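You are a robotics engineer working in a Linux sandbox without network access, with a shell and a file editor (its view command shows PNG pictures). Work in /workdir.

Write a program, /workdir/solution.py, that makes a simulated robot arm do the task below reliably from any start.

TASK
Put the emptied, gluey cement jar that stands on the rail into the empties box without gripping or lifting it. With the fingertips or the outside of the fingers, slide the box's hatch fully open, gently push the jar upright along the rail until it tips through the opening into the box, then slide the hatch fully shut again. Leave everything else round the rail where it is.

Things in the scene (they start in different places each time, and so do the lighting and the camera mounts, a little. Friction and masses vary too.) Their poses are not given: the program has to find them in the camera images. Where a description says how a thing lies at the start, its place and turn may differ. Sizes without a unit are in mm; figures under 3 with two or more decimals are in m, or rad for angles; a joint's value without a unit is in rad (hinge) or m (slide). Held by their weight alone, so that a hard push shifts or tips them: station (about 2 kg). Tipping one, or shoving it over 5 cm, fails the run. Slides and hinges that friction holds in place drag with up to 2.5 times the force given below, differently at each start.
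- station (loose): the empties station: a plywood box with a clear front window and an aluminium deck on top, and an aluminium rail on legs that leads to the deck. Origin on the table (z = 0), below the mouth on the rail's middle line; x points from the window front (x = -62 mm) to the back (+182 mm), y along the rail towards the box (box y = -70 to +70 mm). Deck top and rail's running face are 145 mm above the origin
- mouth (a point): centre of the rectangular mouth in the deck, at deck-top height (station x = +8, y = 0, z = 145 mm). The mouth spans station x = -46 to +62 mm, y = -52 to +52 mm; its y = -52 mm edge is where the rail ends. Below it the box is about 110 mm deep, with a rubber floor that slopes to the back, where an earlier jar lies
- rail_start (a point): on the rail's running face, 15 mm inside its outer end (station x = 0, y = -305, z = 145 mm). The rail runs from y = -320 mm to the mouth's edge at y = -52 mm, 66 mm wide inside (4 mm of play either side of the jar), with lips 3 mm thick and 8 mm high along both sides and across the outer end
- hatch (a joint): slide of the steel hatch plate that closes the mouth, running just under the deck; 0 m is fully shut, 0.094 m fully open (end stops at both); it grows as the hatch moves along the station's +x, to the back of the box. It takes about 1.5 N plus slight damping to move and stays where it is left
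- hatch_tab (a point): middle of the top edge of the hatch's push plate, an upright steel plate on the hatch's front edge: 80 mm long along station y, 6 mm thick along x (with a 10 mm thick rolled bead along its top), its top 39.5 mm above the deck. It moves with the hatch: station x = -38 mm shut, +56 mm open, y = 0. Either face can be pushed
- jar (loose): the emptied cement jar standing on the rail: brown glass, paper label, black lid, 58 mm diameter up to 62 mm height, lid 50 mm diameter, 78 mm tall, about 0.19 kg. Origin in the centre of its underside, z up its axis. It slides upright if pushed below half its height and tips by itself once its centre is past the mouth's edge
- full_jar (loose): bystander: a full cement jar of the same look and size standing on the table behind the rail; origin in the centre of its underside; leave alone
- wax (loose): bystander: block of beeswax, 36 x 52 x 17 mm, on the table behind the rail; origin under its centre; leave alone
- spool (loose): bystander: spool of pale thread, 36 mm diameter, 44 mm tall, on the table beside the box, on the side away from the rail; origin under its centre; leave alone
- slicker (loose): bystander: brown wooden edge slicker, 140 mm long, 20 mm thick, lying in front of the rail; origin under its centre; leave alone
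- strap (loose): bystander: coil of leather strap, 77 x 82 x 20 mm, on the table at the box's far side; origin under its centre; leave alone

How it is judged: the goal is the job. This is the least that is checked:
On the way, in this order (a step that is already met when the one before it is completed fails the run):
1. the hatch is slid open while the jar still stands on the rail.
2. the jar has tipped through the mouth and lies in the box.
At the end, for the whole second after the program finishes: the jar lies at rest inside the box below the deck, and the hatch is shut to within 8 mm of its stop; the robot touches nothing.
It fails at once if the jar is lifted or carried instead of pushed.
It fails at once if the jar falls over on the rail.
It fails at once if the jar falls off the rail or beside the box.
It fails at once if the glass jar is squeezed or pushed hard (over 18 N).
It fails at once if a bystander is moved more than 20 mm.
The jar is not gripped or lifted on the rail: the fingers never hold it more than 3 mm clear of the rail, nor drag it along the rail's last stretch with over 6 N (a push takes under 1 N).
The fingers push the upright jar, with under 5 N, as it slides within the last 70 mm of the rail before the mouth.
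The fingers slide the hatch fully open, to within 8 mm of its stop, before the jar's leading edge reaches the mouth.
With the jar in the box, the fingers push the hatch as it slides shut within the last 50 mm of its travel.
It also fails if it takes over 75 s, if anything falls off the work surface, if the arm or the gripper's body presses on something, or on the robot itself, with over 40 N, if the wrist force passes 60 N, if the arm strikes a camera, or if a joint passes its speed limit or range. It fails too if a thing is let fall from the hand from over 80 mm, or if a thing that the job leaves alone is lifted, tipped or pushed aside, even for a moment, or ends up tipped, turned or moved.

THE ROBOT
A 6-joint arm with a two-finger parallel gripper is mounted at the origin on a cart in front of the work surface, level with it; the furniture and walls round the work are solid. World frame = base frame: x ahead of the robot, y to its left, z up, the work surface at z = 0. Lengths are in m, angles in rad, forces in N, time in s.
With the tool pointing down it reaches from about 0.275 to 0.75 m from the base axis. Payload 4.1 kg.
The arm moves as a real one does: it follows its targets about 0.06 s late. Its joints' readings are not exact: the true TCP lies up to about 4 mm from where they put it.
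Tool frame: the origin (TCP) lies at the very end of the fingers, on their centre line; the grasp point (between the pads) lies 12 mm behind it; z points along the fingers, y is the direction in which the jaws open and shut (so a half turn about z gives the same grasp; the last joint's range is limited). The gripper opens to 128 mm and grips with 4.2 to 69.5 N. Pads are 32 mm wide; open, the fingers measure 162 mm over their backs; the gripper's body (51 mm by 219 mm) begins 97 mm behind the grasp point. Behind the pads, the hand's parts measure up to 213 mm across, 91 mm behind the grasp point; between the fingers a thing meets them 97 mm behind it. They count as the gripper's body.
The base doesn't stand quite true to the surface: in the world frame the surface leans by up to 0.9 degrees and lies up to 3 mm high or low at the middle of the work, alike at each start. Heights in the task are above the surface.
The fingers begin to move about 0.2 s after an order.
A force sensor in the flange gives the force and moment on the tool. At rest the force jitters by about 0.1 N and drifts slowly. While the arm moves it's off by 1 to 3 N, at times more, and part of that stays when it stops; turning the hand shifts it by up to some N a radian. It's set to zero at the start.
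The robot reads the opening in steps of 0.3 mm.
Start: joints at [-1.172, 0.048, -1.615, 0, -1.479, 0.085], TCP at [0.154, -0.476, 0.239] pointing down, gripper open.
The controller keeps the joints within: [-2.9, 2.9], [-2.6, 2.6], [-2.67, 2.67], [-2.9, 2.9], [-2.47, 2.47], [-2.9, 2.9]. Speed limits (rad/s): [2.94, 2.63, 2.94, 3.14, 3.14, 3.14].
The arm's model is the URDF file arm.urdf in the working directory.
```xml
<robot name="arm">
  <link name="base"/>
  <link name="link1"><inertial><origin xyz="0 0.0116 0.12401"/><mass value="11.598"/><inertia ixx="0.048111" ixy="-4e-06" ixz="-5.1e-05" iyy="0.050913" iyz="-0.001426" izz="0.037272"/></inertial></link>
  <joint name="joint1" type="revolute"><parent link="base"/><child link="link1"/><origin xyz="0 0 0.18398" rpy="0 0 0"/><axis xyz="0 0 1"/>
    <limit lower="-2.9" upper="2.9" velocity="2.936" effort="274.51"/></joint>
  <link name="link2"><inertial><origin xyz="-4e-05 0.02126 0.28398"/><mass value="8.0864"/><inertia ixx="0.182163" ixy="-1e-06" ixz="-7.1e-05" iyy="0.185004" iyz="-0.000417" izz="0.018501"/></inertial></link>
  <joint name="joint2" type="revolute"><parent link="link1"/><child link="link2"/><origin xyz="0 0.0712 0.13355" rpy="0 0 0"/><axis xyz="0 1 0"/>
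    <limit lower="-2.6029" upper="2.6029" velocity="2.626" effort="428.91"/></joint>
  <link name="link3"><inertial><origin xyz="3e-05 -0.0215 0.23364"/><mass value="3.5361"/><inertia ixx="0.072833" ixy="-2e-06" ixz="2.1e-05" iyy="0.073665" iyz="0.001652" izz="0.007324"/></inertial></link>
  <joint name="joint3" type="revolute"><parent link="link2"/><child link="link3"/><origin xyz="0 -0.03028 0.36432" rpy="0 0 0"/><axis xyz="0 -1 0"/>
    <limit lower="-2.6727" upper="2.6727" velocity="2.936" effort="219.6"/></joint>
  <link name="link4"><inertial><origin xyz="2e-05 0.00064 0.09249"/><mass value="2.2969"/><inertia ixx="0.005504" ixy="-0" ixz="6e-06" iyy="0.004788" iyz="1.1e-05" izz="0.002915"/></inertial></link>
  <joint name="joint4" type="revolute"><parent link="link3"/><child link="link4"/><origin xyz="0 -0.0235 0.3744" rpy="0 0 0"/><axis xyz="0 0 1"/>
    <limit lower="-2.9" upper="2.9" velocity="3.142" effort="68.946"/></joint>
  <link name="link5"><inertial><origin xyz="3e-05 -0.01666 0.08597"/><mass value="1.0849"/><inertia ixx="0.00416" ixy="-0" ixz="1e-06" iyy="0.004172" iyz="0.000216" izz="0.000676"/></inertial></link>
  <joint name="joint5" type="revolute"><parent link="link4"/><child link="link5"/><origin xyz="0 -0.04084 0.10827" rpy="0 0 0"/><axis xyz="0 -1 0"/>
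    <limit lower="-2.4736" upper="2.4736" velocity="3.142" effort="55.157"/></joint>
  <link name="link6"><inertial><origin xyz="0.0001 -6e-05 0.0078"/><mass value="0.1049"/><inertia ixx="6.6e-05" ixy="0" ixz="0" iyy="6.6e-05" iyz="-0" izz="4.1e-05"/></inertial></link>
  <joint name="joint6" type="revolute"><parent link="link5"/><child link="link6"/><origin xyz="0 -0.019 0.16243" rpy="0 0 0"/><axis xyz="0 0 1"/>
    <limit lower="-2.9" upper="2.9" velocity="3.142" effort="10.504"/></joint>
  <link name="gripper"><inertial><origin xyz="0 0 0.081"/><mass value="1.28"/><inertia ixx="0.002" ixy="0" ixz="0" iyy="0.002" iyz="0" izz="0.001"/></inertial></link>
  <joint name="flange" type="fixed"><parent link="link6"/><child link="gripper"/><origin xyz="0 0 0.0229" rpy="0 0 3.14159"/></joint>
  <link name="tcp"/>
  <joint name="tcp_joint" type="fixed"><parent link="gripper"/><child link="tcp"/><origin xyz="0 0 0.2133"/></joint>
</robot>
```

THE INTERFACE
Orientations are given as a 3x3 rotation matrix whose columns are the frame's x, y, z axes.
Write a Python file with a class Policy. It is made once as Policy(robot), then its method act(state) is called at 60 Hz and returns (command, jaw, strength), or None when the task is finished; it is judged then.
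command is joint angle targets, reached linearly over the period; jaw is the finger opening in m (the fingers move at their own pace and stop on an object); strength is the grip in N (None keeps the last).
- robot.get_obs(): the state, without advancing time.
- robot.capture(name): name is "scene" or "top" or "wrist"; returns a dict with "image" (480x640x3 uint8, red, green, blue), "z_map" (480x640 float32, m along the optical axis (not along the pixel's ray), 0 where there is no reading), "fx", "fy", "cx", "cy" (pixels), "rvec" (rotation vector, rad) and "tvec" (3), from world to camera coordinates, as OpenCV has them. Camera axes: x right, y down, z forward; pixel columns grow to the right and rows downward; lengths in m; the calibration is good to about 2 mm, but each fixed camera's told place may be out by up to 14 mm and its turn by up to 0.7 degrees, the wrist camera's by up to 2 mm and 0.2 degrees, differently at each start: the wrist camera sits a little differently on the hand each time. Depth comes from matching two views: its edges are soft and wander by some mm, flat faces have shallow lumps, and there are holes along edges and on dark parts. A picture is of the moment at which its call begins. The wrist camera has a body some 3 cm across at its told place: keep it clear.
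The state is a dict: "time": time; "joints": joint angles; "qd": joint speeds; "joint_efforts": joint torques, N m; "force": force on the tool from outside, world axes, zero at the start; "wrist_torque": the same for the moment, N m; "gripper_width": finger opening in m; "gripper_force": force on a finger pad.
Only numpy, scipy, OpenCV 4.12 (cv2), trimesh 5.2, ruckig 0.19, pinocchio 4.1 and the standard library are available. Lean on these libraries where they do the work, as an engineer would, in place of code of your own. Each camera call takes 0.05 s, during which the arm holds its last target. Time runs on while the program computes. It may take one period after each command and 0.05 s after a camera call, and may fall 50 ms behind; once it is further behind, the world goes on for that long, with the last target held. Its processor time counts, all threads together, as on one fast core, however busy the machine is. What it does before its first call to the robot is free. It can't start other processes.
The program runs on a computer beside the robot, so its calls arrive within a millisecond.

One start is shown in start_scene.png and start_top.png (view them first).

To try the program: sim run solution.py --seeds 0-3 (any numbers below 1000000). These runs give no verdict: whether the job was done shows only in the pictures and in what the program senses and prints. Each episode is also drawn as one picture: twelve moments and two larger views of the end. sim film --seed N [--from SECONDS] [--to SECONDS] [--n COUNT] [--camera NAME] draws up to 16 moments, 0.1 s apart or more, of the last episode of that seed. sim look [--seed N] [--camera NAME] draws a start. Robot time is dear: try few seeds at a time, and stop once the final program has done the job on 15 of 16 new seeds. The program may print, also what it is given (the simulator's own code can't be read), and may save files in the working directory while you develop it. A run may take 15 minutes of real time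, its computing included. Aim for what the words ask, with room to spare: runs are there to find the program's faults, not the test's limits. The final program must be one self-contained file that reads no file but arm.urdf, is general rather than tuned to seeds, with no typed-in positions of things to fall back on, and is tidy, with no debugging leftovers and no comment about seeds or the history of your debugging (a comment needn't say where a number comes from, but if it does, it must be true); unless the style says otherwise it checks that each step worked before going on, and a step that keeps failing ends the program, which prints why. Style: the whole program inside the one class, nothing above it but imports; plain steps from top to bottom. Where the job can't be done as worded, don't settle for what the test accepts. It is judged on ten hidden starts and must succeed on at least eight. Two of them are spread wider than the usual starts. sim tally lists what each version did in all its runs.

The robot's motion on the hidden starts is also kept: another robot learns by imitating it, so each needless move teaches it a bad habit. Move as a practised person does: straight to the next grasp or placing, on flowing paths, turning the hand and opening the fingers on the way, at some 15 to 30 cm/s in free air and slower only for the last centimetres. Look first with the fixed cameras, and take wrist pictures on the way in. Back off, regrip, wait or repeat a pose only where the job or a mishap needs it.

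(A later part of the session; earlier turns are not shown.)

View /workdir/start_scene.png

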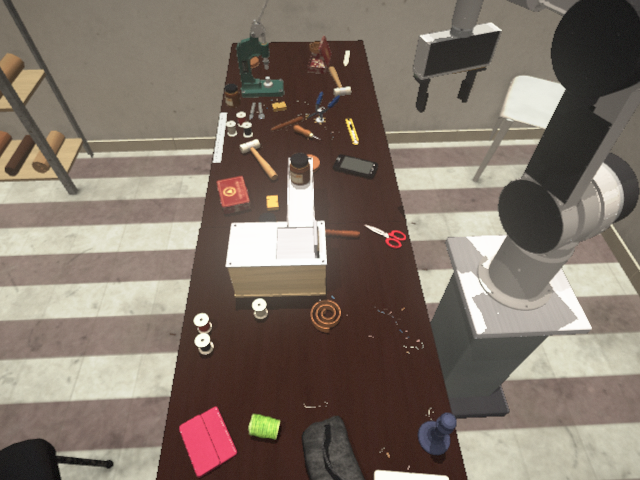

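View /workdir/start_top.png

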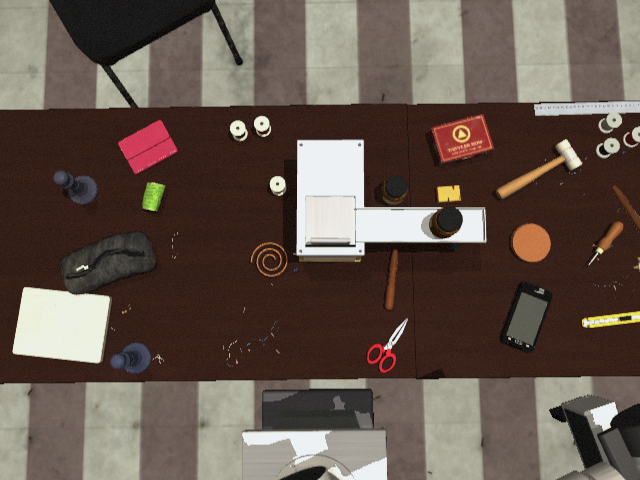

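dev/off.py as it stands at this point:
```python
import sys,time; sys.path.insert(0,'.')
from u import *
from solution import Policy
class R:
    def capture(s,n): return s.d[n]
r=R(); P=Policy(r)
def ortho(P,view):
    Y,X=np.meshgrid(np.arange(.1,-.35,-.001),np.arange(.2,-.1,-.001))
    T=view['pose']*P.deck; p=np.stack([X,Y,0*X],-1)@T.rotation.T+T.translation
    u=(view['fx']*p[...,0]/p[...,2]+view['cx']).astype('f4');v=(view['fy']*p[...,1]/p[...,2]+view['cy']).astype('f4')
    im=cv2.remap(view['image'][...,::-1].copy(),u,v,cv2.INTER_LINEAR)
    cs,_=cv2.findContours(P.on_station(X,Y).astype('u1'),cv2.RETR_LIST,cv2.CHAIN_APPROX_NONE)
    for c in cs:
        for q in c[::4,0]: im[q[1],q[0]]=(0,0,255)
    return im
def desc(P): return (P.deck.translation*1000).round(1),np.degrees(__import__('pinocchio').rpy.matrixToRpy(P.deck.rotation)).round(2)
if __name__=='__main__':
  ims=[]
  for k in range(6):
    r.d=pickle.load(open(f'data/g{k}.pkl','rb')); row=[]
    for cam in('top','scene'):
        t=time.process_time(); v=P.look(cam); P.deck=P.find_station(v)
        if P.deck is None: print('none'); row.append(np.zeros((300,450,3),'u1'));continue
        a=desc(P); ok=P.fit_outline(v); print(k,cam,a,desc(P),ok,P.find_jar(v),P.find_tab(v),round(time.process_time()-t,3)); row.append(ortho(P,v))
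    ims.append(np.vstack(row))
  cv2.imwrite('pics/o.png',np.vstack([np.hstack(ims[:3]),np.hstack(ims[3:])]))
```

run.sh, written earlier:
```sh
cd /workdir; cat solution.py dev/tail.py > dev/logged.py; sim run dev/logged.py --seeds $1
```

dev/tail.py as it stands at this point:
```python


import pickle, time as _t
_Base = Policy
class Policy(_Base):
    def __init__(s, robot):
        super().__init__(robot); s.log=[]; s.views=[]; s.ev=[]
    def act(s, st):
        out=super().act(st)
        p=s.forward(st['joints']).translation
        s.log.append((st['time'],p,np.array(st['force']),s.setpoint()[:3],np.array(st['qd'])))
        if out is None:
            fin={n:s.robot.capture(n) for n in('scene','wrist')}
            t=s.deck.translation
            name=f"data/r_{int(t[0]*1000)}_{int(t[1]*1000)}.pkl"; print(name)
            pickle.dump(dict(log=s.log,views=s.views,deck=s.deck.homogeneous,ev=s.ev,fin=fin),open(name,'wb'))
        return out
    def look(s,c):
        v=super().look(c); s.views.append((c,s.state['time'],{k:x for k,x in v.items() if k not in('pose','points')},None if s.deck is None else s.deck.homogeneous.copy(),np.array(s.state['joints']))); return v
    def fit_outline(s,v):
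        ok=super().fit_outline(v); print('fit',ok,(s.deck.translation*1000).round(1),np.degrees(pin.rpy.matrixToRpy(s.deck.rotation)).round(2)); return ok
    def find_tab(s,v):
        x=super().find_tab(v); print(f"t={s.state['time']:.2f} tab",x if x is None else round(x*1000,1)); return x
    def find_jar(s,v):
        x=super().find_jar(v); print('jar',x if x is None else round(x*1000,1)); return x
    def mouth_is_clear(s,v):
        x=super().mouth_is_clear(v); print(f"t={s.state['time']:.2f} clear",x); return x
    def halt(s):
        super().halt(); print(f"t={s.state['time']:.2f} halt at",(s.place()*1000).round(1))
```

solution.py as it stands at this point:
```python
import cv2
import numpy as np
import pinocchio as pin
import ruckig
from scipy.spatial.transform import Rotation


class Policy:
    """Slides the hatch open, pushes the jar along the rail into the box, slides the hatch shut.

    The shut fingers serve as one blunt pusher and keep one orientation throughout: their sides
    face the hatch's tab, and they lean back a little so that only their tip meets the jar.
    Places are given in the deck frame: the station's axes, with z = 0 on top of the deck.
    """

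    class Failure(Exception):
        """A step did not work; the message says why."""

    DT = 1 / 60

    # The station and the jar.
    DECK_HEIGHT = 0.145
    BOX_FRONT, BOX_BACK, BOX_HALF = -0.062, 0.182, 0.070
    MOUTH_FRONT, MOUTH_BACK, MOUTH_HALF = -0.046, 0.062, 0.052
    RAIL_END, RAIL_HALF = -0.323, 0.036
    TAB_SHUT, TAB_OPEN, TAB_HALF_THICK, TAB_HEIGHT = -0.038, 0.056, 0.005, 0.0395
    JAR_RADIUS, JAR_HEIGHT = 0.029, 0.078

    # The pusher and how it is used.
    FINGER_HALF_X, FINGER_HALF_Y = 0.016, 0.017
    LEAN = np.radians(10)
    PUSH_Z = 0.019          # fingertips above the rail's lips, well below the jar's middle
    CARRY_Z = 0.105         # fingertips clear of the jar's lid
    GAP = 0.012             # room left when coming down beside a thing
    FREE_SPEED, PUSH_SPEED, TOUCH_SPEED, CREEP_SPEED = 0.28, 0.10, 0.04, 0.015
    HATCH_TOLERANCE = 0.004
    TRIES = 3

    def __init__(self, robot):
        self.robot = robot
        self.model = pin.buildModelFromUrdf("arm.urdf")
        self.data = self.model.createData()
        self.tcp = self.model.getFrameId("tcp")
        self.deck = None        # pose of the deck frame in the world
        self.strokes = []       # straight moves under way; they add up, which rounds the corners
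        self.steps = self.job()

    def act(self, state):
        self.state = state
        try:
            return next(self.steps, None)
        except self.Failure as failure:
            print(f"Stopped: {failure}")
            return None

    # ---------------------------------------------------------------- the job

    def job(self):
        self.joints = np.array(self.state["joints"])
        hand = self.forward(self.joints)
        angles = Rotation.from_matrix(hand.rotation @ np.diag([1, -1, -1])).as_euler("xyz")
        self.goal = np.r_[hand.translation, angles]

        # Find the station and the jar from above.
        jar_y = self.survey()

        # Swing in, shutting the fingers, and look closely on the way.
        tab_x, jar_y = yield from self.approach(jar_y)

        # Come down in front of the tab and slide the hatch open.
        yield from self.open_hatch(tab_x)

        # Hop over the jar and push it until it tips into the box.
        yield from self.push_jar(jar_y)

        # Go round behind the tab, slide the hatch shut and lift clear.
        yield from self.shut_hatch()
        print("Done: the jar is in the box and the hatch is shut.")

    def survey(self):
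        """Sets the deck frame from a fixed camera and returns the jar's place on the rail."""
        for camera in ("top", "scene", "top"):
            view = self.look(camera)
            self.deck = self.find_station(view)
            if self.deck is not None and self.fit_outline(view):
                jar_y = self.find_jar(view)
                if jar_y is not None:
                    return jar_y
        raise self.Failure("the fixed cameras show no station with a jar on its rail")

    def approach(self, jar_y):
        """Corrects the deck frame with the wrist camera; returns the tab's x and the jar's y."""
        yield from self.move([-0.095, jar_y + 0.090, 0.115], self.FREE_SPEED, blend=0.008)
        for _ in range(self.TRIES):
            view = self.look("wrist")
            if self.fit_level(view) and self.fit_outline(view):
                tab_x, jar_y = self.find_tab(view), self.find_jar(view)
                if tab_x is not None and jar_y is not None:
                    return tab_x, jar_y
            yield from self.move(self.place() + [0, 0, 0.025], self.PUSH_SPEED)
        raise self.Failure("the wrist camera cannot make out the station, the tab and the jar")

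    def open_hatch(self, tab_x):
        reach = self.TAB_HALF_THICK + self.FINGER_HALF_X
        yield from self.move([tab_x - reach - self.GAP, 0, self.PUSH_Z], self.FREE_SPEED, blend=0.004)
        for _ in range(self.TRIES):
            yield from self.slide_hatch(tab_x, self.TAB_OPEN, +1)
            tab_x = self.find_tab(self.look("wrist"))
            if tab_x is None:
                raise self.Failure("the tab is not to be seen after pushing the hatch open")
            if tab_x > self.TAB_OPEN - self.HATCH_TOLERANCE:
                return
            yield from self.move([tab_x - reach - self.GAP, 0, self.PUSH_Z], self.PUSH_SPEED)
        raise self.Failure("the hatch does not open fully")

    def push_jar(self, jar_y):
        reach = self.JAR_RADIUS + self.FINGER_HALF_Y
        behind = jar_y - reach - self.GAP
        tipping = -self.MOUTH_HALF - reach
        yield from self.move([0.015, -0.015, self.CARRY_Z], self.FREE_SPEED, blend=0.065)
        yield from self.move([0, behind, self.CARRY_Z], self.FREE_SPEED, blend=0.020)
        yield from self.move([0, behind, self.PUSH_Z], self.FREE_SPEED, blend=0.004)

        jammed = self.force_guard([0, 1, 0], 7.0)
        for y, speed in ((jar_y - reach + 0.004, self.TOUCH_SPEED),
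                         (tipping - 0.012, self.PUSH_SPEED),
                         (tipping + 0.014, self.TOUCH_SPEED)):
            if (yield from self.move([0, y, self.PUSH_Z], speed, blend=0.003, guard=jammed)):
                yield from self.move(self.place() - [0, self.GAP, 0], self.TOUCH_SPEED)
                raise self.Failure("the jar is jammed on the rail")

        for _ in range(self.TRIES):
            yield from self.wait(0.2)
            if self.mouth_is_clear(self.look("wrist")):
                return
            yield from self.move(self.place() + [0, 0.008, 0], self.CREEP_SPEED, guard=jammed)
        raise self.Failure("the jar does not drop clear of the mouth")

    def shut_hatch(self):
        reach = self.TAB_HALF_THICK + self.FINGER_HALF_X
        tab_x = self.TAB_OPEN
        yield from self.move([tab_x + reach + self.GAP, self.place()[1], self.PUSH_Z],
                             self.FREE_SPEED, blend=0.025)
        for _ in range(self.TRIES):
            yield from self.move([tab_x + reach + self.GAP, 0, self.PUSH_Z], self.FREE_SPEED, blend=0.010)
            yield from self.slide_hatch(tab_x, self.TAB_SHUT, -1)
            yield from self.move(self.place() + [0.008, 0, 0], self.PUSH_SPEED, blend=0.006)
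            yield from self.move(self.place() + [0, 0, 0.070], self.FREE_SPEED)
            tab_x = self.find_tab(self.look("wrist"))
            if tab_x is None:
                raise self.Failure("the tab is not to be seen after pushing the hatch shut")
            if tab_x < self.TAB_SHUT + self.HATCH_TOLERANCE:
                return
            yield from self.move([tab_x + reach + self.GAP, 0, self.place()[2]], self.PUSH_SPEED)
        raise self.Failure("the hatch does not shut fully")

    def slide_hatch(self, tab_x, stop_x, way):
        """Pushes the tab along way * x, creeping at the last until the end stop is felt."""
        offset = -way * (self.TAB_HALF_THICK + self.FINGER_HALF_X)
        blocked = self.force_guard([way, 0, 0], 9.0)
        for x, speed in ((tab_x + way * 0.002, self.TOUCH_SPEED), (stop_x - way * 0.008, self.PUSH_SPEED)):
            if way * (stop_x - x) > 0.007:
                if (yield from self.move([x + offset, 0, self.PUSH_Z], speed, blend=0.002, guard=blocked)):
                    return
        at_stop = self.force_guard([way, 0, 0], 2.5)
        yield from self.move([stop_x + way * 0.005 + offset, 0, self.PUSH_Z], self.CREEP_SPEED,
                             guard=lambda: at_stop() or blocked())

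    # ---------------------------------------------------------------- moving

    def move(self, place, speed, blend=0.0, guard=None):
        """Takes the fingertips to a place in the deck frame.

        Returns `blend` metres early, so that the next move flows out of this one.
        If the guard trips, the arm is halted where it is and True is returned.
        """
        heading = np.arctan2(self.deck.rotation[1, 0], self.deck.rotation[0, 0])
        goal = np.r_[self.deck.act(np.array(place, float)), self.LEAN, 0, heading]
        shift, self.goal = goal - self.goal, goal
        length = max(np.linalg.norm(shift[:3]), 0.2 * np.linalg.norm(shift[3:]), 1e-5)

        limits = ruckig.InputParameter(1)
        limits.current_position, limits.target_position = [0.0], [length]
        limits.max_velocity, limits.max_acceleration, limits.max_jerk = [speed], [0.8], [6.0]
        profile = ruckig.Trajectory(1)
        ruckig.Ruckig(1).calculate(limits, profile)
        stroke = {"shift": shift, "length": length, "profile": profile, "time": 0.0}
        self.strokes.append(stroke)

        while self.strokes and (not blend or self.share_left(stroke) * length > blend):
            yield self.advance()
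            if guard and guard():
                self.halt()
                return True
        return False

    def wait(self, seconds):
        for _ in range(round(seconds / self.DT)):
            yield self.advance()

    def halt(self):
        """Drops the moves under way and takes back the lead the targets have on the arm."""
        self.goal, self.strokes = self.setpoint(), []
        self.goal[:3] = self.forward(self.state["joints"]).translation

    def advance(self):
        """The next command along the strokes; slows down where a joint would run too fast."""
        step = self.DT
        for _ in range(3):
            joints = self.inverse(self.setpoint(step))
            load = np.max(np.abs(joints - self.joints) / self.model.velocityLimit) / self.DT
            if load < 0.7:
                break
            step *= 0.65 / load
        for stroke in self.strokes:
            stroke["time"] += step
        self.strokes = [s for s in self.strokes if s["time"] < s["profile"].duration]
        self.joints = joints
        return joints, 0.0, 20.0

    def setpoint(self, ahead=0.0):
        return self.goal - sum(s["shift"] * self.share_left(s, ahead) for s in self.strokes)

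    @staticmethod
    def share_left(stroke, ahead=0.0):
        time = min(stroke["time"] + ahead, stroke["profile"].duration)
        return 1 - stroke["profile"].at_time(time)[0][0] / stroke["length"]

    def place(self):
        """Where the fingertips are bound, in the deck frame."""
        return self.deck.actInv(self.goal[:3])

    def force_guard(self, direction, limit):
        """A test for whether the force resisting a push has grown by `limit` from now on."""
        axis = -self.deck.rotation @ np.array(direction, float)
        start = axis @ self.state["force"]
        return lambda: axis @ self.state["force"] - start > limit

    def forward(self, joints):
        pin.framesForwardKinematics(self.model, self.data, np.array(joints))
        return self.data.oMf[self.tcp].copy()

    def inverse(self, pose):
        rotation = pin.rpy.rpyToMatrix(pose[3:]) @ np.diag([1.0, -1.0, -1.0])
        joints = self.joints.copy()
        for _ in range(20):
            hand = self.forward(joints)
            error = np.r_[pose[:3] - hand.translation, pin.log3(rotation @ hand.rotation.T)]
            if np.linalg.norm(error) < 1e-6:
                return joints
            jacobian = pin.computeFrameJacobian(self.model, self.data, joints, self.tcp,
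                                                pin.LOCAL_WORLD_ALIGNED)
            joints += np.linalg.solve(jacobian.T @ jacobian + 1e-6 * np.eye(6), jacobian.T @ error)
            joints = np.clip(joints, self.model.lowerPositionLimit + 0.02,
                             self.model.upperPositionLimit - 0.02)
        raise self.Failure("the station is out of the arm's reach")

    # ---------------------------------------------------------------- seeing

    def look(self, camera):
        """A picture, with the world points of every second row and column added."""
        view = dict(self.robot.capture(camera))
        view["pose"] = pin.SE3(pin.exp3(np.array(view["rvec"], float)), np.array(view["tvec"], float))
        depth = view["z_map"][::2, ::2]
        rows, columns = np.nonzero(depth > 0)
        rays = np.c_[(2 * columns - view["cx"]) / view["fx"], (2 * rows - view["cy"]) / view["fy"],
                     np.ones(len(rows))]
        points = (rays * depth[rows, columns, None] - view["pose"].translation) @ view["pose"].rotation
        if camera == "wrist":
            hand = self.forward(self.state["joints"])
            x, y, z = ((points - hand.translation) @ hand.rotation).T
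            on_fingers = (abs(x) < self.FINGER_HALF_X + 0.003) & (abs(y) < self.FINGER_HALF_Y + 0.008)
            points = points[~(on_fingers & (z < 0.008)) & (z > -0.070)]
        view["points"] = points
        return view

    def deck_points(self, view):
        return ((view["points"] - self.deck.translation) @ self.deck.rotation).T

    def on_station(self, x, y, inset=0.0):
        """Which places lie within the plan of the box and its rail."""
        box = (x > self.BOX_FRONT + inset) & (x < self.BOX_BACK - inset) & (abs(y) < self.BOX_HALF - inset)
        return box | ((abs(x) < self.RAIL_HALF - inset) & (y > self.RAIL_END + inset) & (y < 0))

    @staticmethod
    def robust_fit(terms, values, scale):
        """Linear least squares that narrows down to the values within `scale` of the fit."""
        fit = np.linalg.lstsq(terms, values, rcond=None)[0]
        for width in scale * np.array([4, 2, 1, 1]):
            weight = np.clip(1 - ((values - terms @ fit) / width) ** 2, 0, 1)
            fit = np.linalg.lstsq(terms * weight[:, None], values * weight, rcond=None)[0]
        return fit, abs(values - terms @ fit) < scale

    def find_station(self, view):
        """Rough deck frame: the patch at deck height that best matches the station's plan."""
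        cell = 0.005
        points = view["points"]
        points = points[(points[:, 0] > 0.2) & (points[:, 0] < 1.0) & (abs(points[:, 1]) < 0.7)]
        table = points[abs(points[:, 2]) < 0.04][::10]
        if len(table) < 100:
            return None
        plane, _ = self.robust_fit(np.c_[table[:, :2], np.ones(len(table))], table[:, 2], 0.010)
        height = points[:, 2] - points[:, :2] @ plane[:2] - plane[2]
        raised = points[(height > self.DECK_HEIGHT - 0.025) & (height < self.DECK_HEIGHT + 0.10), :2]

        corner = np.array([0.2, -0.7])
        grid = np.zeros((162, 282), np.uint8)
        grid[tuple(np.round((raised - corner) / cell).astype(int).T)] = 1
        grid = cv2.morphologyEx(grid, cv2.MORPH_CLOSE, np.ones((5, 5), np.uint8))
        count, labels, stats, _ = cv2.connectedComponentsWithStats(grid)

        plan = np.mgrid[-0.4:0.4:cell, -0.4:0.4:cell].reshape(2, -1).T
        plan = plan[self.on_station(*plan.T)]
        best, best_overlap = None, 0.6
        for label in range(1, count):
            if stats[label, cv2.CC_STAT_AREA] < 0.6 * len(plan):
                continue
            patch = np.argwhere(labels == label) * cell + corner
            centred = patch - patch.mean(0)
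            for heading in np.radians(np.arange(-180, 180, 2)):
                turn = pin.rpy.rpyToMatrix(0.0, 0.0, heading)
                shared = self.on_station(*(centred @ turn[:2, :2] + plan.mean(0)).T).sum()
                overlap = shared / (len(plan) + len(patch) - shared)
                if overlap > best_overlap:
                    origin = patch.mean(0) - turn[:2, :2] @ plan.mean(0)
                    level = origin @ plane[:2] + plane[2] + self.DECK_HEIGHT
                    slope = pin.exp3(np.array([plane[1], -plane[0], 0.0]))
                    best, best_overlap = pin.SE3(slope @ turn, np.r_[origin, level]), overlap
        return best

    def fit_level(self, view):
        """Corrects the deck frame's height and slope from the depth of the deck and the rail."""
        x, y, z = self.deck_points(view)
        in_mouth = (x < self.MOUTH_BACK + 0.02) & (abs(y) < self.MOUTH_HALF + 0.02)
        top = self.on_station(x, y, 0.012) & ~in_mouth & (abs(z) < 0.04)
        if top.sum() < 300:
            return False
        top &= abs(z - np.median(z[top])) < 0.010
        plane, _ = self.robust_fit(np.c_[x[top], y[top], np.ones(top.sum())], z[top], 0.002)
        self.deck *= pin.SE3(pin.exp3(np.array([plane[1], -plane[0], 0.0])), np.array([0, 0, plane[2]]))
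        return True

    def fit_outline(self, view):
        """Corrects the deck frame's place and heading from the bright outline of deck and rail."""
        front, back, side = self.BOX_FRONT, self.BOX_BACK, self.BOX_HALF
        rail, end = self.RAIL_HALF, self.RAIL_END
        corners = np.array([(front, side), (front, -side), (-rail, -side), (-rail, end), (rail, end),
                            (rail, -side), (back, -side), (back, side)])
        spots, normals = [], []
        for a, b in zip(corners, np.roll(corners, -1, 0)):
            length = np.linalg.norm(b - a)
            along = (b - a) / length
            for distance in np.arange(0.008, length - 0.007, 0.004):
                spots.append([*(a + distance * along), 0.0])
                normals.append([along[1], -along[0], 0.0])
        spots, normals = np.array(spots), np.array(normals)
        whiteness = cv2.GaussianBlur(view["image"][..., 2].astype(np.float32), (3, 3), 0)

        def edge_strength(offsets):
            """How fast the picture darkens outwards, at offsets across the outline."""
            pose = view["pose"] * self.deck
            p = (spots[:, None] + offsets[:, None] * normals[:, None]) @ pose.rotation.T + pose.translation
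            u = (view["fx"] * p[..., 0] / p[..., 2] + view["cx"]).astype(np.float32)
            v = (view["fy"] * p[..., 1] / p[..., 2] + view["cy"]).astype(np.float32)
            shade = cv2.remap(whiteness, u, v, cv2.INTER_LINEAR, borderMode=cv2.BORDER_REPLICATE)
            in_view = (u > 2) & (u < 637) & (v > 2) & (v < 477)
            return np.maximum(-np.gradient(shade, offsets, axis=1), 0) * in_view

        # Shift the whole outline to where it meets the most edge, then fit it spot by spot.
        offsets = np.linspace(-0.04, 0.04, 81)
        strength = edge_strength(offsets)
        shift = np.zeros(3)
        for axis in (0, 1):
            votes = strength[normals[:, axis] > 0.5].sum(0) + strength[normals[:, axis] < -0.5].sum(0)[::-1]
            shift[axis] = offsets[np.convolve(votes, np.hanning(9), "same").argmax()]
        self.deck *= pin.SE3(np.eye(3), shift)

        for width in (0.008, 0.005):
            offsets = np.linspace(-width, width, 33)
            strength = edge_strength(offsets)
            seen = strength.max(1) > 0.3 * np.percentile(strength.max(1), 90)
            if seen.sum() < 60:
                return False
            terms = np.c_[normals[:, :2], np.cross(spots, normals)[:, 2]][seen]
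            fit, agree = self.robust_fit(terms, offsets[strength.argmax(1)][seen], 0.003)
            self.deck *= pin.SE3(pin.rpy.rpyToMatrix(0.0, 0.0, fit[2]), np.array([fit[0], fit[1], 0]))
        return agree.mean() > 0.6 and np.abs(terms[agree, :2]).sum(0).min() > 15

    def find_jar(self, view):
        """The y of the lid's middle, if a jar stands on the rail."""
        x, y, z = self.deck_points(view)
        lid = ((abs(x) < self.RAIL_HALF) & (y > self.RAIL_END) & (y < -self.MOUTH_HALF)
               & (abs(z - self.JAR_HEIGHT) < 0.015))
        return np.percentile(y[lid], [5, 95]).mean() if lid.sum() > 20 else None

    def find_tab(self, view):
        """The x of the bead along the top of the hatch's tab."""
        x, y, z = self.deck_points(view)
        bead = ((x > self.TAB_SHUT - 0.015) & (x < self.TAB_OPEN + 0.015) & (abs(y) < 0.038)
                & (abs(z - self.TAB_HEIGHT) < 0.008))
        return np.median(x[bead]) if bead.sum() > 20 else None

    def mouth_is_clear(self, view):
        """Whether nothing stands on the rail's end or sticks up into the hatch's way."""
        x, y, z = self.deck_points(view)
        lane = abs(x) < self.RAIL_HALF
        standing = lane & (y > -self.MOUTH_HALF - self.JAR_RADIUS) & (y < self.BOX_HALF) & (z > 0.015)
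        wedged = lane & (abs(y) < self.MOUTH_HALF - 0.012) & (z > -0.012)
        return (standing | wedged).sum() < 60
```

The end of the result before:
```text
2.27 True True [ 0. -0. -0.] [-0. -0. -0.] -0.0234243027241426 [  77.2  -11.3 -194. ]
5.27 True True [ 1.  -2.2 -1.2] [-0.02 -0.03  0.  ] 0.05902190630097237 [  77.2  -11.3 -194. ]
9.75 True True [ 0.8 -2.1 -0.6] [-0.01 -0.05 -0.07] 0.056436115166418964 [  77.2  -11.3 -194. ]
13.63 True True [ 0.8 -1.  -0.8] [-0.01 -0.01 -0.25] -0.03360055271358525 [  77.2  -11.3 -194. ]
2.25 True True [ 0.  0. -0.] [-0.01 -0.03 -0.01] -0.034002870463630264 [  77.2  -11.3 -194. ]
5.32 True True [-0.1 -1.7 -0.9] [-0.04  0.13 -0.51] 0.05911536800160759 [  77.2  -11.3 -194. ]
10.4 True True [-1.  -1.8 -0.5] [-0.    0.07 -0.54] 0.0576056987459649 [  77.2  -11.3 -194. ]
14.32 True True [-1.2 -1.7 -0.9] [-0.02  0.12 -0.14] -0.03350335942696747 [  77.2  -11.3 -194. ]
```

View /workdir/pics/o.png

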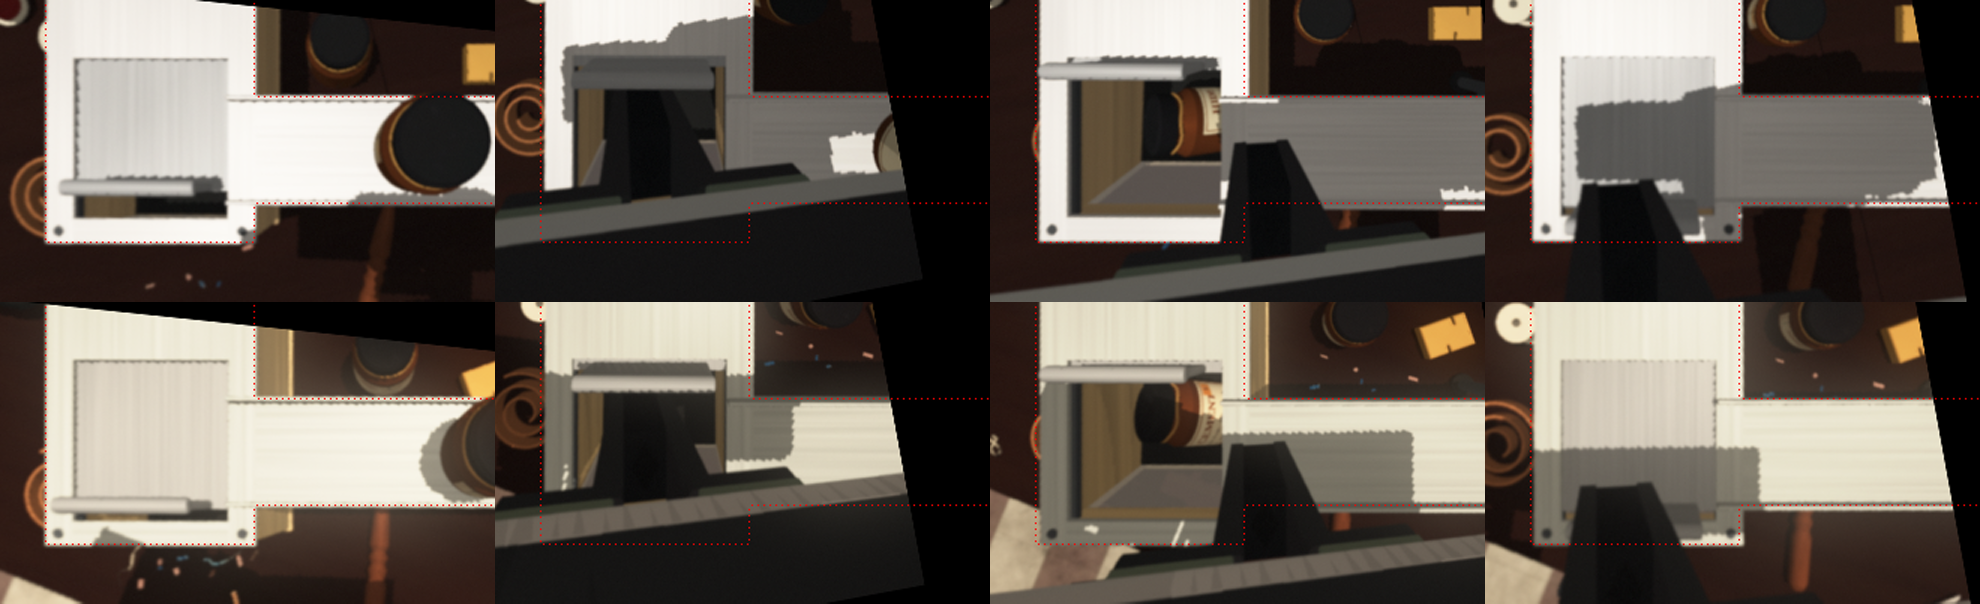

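```bash
cd /workdir; cat > dev/prof.py <<'E'
from off import *
import pinocchio as pin
ims=[]
for f in sys.argv[1:]:
    d=pickle.load(open(f,'rb')); T=pin.SE3(d['deck']); row=[]
    for c,t,v,_,q in [x for x in d['views'] if x[0]=='wrist'][:4]:
        r.d={c:v}; P.state={'joints':q}; P.deck=T.copy(); w=P.look(c)
        P.fit_level(w); P.fit_outline(w); x,y,z=P.deck_points(w)*1000; x0=56 if P.find_tab(w)>0 else -38
        im=np.full((450,480,3),255,'u1'); m=(abs(y)<38)&(abs(x-x0)<30)
        for a,b in zip(x[m],z[m]): cv2.circle(im,(int(240+(a-x0)*8),int(400-b*8)),1,(0,0,0))
        cv2.circle(im,(240,int(400-34.5*8)),40,(0,0,255)); row.append(im)
        h=P.forward(q); W,ok=cloud(v); Q=(W[ok]-h.translation)@h.rotation*1000; s=Q[(abs(Q[:,1])<12)&(Q[:,2]>-35)&(Q[:,2]<-10)&(abs(Q[:,0])<25)]
        print(np.median(s[:,0]).round(1),end=' ')
    print(); ims.append(np.hstack(row))
cv2.imwrite('pics/o.png',np.vstack(ims))
E
python3 dev/prof.py data/r_648_-38.pkl data/r_435_146.pkl
```

View /workdir/pics/o.png

```text
13.5 16.5 13.4 13.2 
13.2 16.1 13.2 13.1
```

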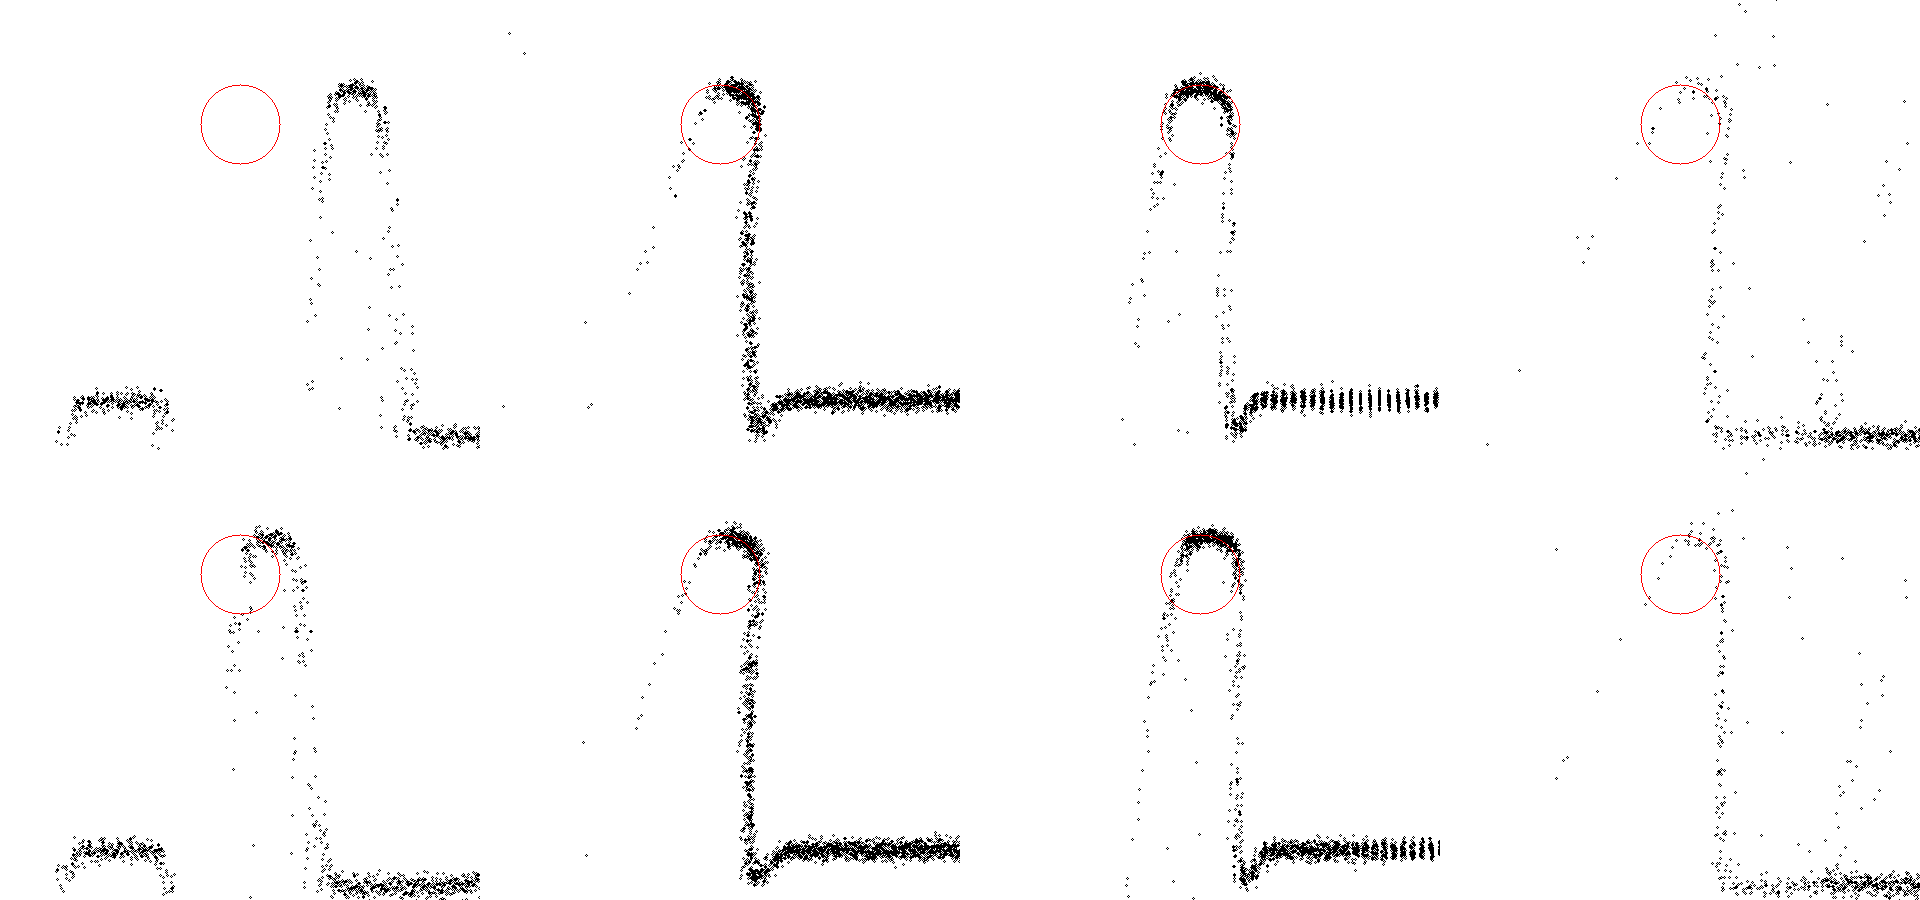

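```bash
cd /workdir; python3 - <<'E'
s=open('solution.py').read()
a=s.index("    def approach(self"); b=s.index("    # ---------------------------------------------------------------- moving")
s=s[:a]+'''    def approach(self, jar_y):
        """Corrects the deck frame with the wrist camera; returns the tab's x and the jar's y."""
        yield from self.move([-0.085, jar_y + 0.100, 0.110], self.FREE_SPEED, blend=0.025)
        for _ in range(self.TRIES):
            view = self.look("wrist")
            if self.fit_level(view) and self.fit_outline(view):
                tab_x, jar_y = self.find_tab(view), self.find_jar(view)
                if tab_x is not None and jar_y is not None:
                    return tab_x, jar_y
            yield from self.move(self.place() + [0, 0, 0.025], self.PUSH_SPEED)
        raise self.Failure("the wrist camera cannot make out the station, the tab and the jar")

    def open_hatch(self, tab_x):
        for _ in range(self.TRIES):
            in_front = tab_x - self.TAB_REACH - self.GAP
            yield from self.move([in_front, 0, self.PUSH_Z], self.FREE_SPEED, blend=0.010)
            yield from self.slide_hatch(self.TAB_OPEN, +1)
            tab_x = self.check_hatch()
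            if tab_x > self.TAB_OPEN - self.HATCH_TOLERANCE:
                return
        raise self.Failure("the hatch does not open fully")

    def push_jar(self, jar_y):
        behind = jar_y - self.JAR_REACH - self.GAP
        yield from self.move([0.015, -0.015, self.CARRY_Z], self.FREE_SPEED, blend=0.070)
        yield from self.move([0, behind, self.CARRY_Z], self.FREE_SPEED, blend=0.035)
        yield from self.move([0, behind, self.PUSH_Z], self.FREE_SPEED, blend=0.003)

        # The jar tips once its middle passes the mouth's edge; ease off before that.
        tipping = -self.MOUTH_HALF - self.JAR_REACH
        free = self.resistance([0, 1, 0])

        def jammed():
            return self.resistance([0, 1, 0]) - free > self.JAM_FORCE

        yield from self.move([0, tipping - 0.015, self.PUSH_Z], self.PUSH_SPEED, blend=0.018, guard=jammed)
        for attempt in range(self.TRIES):
            if jammed():
                yield from self.move(self.place() - [0, self.GAP, 0], self.TIP_SPEED)
                raise self.Failure("the jar is jammed on the rail")
            past = tipping + 0.016 + 0.006 * attempt
            yield from self.move([0, past, self.PUSH_Z], self.TIP_SPEED, guard=jammed)
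            if self.jar_has_dropped(self.look("wrist")):
                return
        raise self.Failure("the jar does not drop clear of the mouth")

    def shut_hatch(self):
        behind = self.TAB_OPEN + self.TAB_REACH + self.GAP
        yield from self.move([behind, self.place()[1], self.PUSH_Z], self.FREE_SPEED, blend=0.030)
        for _ in range(self.TRIES):
            yield from self.move([behind, 0, self.PUSH_Z], self.FREE_SPEED, blend=0.020)
            yield from self.slide_hatch(self.TAB_SHUT, -1)

            # Withdraw up and back over the tab, which brings it into the camera's view.
            yield from self.move(self.place() + [0.014, 0, 0.065], self.FREE_SPEED, blend=0.035)
            yield from self.move(self.place() + [-0.060, 0, 0.010], self.FREE_SPEED)
            tab_x = self.check_hatch()
            if tab_x < self.TAB_SHUT + self.HATCH_TOLERANCE:
                return
            behind = tab_x + self.TAB_REACH + self.GAP
            yield from self.move([behind, 0, self.place()[2]], self.FREE_SPEED, blend=0.010)
        raise self.Failure("the hatch does not shut fully")

    def slide_hatch(self, stop_x, way):
        """Pushes the tab along way * x, creeping at the last until the end stop is felt."""
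        end = stop_x - way * self.TAB_REACH
        forces = [self.resistance([way, 0, 0])]

        def blocked():
            forces.append(self.resistance([way, 0, 0]))
            return np.mean(forces[-2:]) - forces[0] > self.BLOCK_FORCE

        if (yield from self.move([end - way * 0.008, 0, self.PUSH_Z], self.PUSH_SPEED,
                                 blend=0.003, guard=blocked)):
            return
        drag = np.median(forces[-30:])
        yield from self.move([end + way * 0.008, 0, self.PUSH_Z], self.CREEP_SPEED,
                             guard=lambda: blocked() or np.mean(forces[-2:]) - drag > self.STOP_FORCE)

    def check_hatch(self):
        """The tab's x, taken against the deck's outline in case the station has shifted."""
        for _ in range(self.TRIES):
            view = self.look("wrist")
            self.fit_outline(view)
            tab_x = self.find_tab(view)
            if tab_x is not None:
                return tab_x
        raise self.Failure("the wrist camera cannot find the hatch's tab")

'''+s[b:]
s=s.replace('''    FREE_SPEED, PUSH_SPEED, TOUCH_SPEED, CREEP_SPEED = 0.28, 0.10, 0.04, 0.015
''','''    FREE_SPEED, PUSH_SPEED, TIP_SPEED, CREEP_SPEED = 0.28, 0.10, 0.045, 0.014
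    STOP_FORCE = 2.5        # rise over the hatch's own drag that marks an end stop
    JAM_FORCE, BLOCK_FORCE = 7.0, 9.0
''')
s=s.replace('''    LEAN = np''','''    TAB_REACH = TAB_HALF_THICK + FINGER_HALF_X      # TCP to the tab's middle when they touch
    JAR_REACH = JAR_RADIUS + FINGER_HALF_Y          # TCP to the jar's axis when they touch
    LEAN = np''')
s=s.replace('''        limits.max_velocity, limits.max_acceleration, limits.max_jerk = [speed], [0.8], [6.0]
''','''        limits.max_velocity, limits.max_acceleration, limits.max_jerk = [speed], [3 * speed], [20 * speed]
''')
a=s.index("    def wait(self"); b=s.index("    def halt(self"); s=s[:a]+s[b:]
a=s.index("    def force_guard(self"); b=s.index("    def forward(self")
s=s[:a]+'''    def resistance(self, direction):
        """The force against a push along a deck direction; only its changes are meaningful."""
        return -self.state["force"] @ self.deck.rotation @ direction

'''+s[b:]
s=s.replace('''        """Corrects the deck frame's place and heading from the bright outline of deck and rail."""
''','''        """Corrects the deck frame's place and heading from the bright outline of deck and rail.

        Returns False, leaving the frame as it was, if too little of the outline is found.
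        """
        deck = self.deck
''')
s=s.replace('pose = view["pose"] * self.deck','pose = view["pose"] * deck')
s=s.replace("self.deck *= pin.SE3(np.eye(3), shift)","deck = deck * pin.SE3(np.eye(3), shift)")
s=s.replace('''            self.deck *= pin.SE3(pin.rpy.rpyToMatrix(0.0, 0.0, fit[2]), np.array([fit[0], fit[1], 0]))
        return agree.mean() > 0.6 and np.abs(terms[agree, :2]).sum(0).min() > 15
''','''            deck = deck * pin.SE3(pin.rpy.rpyToMatrix(0.0, 0.0, fit[2]), np.array([fit[0], fit[1], 0]))
        if agree.mean() < 0.6 or np.abs(terms[agree, :2]).sum(0).min() < 15:
            return False
        self.deck = deck
        return True
''')
s=s.replace("def fit_outline(self, view):","def fit_outline(self, view, search=0.04):")
s=s.replace("offsets = np.linspace(-0.04, 0.04, 81)","offsets = np.linspace(-search, search, 2 * round(search / 0.001) + 1)")
s=s.replace('''            self.fit_outline(view)
            tab_x''','''            self.fit_outline(view, search=0.010)
            tab_x''')
s=s.replace('''"""The x of the bead along the top of the hatch's tab."""''','''"""The x of the hatch's tab, from the back of the bead along its top."""''')
s=s.replace("return np.median(x[bead]) if bead.sum() > 20 else None","return np.percentile(x[bead], 90) - self.TAB_HALF_THICK if bead.sum() > 20 else None")
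s=s.replace("def mouth_is_clear","def jar_has_dropped").replace("Whether nothing stands on the rail's end or","Whether nothing stands on the rail or")
s=s.replace("standing = lane & (y > -self.MOUTH_HALF - self.JAR_RADIUS) &","standing = lane & (y > self.RAIL_END) &")
open('solution.py','w').write(s)
t=open('dev/tail.py').read().replace('mouth_is_clear','jar_has_dropped').replace("def fit_outline(s,v):","def fit_outline(s,v,**k):").replace("super().fit_outline(v)","super().fit_outline(v,**k)")
open('dev/tail.py','w').write(t)
E
cat > dev/cnt.py <<'E'
from off import *
import pinocchio as pin
for f in sys.argv[1:]:
    d=pickle.load(open(f,'rb')); T=pin.SE3(d['deck']); o=[]
    for c,t,v,D,q in [x for x in d['views'] if x[0]=='wrist'][:3:2]:
        r.d={c:v}; P.state={'joints':q}; P.deck=T.copy(); w=P.look(c); x,y,z=P.deck_points(w); lane=abs(x)<.036
        m=lane&(abs(y)<.04)
        o+=[(lane&(y>-.323)&(y<.07)&(z>.015)).sum(),(m&(z>-.012)).sum(),round(np.percentile(z[m],99.5)*1000)]
    print(f,*o)
E
python3 dev/cnt.py data/r_*; rm data/r_*; bash dev/run.sh 2-4
```

```text
data/r_435_146.pkl 2630 1947 40 24 3 -29
data/r_648_-38.pkl 2013 1698 40 41 2 -30
seed 2: ran (16.17 s)
  peaks (forces smoothed over 0.04 s; joint_speed as a share of its limit): {'wrist_N': 10.4, 'joint_speed': 0.29}
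  printed:
    fit True [610.6  40.5 160.6] [ -0.24   0.48 -10.76]
    jar -192.5
    fit True [596.1  44.6 144.8] [-0.39  0.74 -9.95]
    t=2.25 tab -36.4
    jar -195.4
    t=5.52 halt at [39.6  0.1 19.1]
    fit True [596.9  40.9 144.8] [ -0.4    0.73 -10.5 ]
    t=5.52 tab 55.1
    t=10.17 clear True
    t=13.63 halt at [-20.8   0.   18.9]
    fit True [589.8  43.1 144.9] [ -0.39   0.74 -10.01]
    t=14.72 tab -39.1
    Done: the jar is in the box and the hatch is shut.
    data/r_589_43.pkl
seed 3: ran (16.2 s)
  peaks (forces smoothed over 0.04 s; joint_speed as a share of its limit): {'wrist_N': 11.17, 'joint_speed': 0.26}
  printed:
    fit True [552.5  65.4 150.4] [-0.91  1.   -6.26]
    jar -230.2
    fit True [548.   81.3 147.8] [-0.08  0.87 -5.54]
    t=2.08 tab -35.6
    jar -233.7
    t=5.37 halt at [38.2  0.1 19.1]
    fit True [548.9  78.4 147.8] [-0.09  0.87 -5.87]
    t=5.37 tab 55.4
    t=10.53 clear True
    t=13.67 halt at [-16.2   0.1  18.9]
    fit True [548.7  79.5 147.8] [-0.08  0.87 -5.75]
    t=14.75 tab -39.1
    Done: the jar is in the box and the hatch is shut.
    data/r_548_79.pkl
seed 4: ran (16.35 s)
  peaks (forces smoothed over 0.04 s; joint_speed as a share of its limit): {'wrist_N': 13.34, 'joint_speed': 0.3}
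  printed:
    fit True [608.8  30.5 136.6] [ -0.5    1.06 -11.64]
    jar -222.5
    fit True [615.6  33.1 144.7] [ -0.22   0.85 -10.27]
    t=2.13 tab -32.9
    jar -224.6
    t=5.32 halt at [38.1 -0.  19.2]
    fit True [616.3  30.6 144.7] [ -0.23   0.85 -10.87]
    t=5.32 tab 55.4
    t=10.37 clear True
    t=13.82 halt at [-20.4   0.   18.7]
    fit True [611.8  32.7 144.8] [ -0.22   0.85 -10.29]
    t=14.90 tab -38.4
    Done: the jar is in the box and the hatch is shut.
    data/r_611_32.pkl
seed 2 drawn, picture: /workdir/pics/film_12_2.png
seed 3 drawn, picture: /workdir/pics/film_12_3.png
seed 4 drawn, picture: /workdir/pics/film_12_4.png
3 run
```

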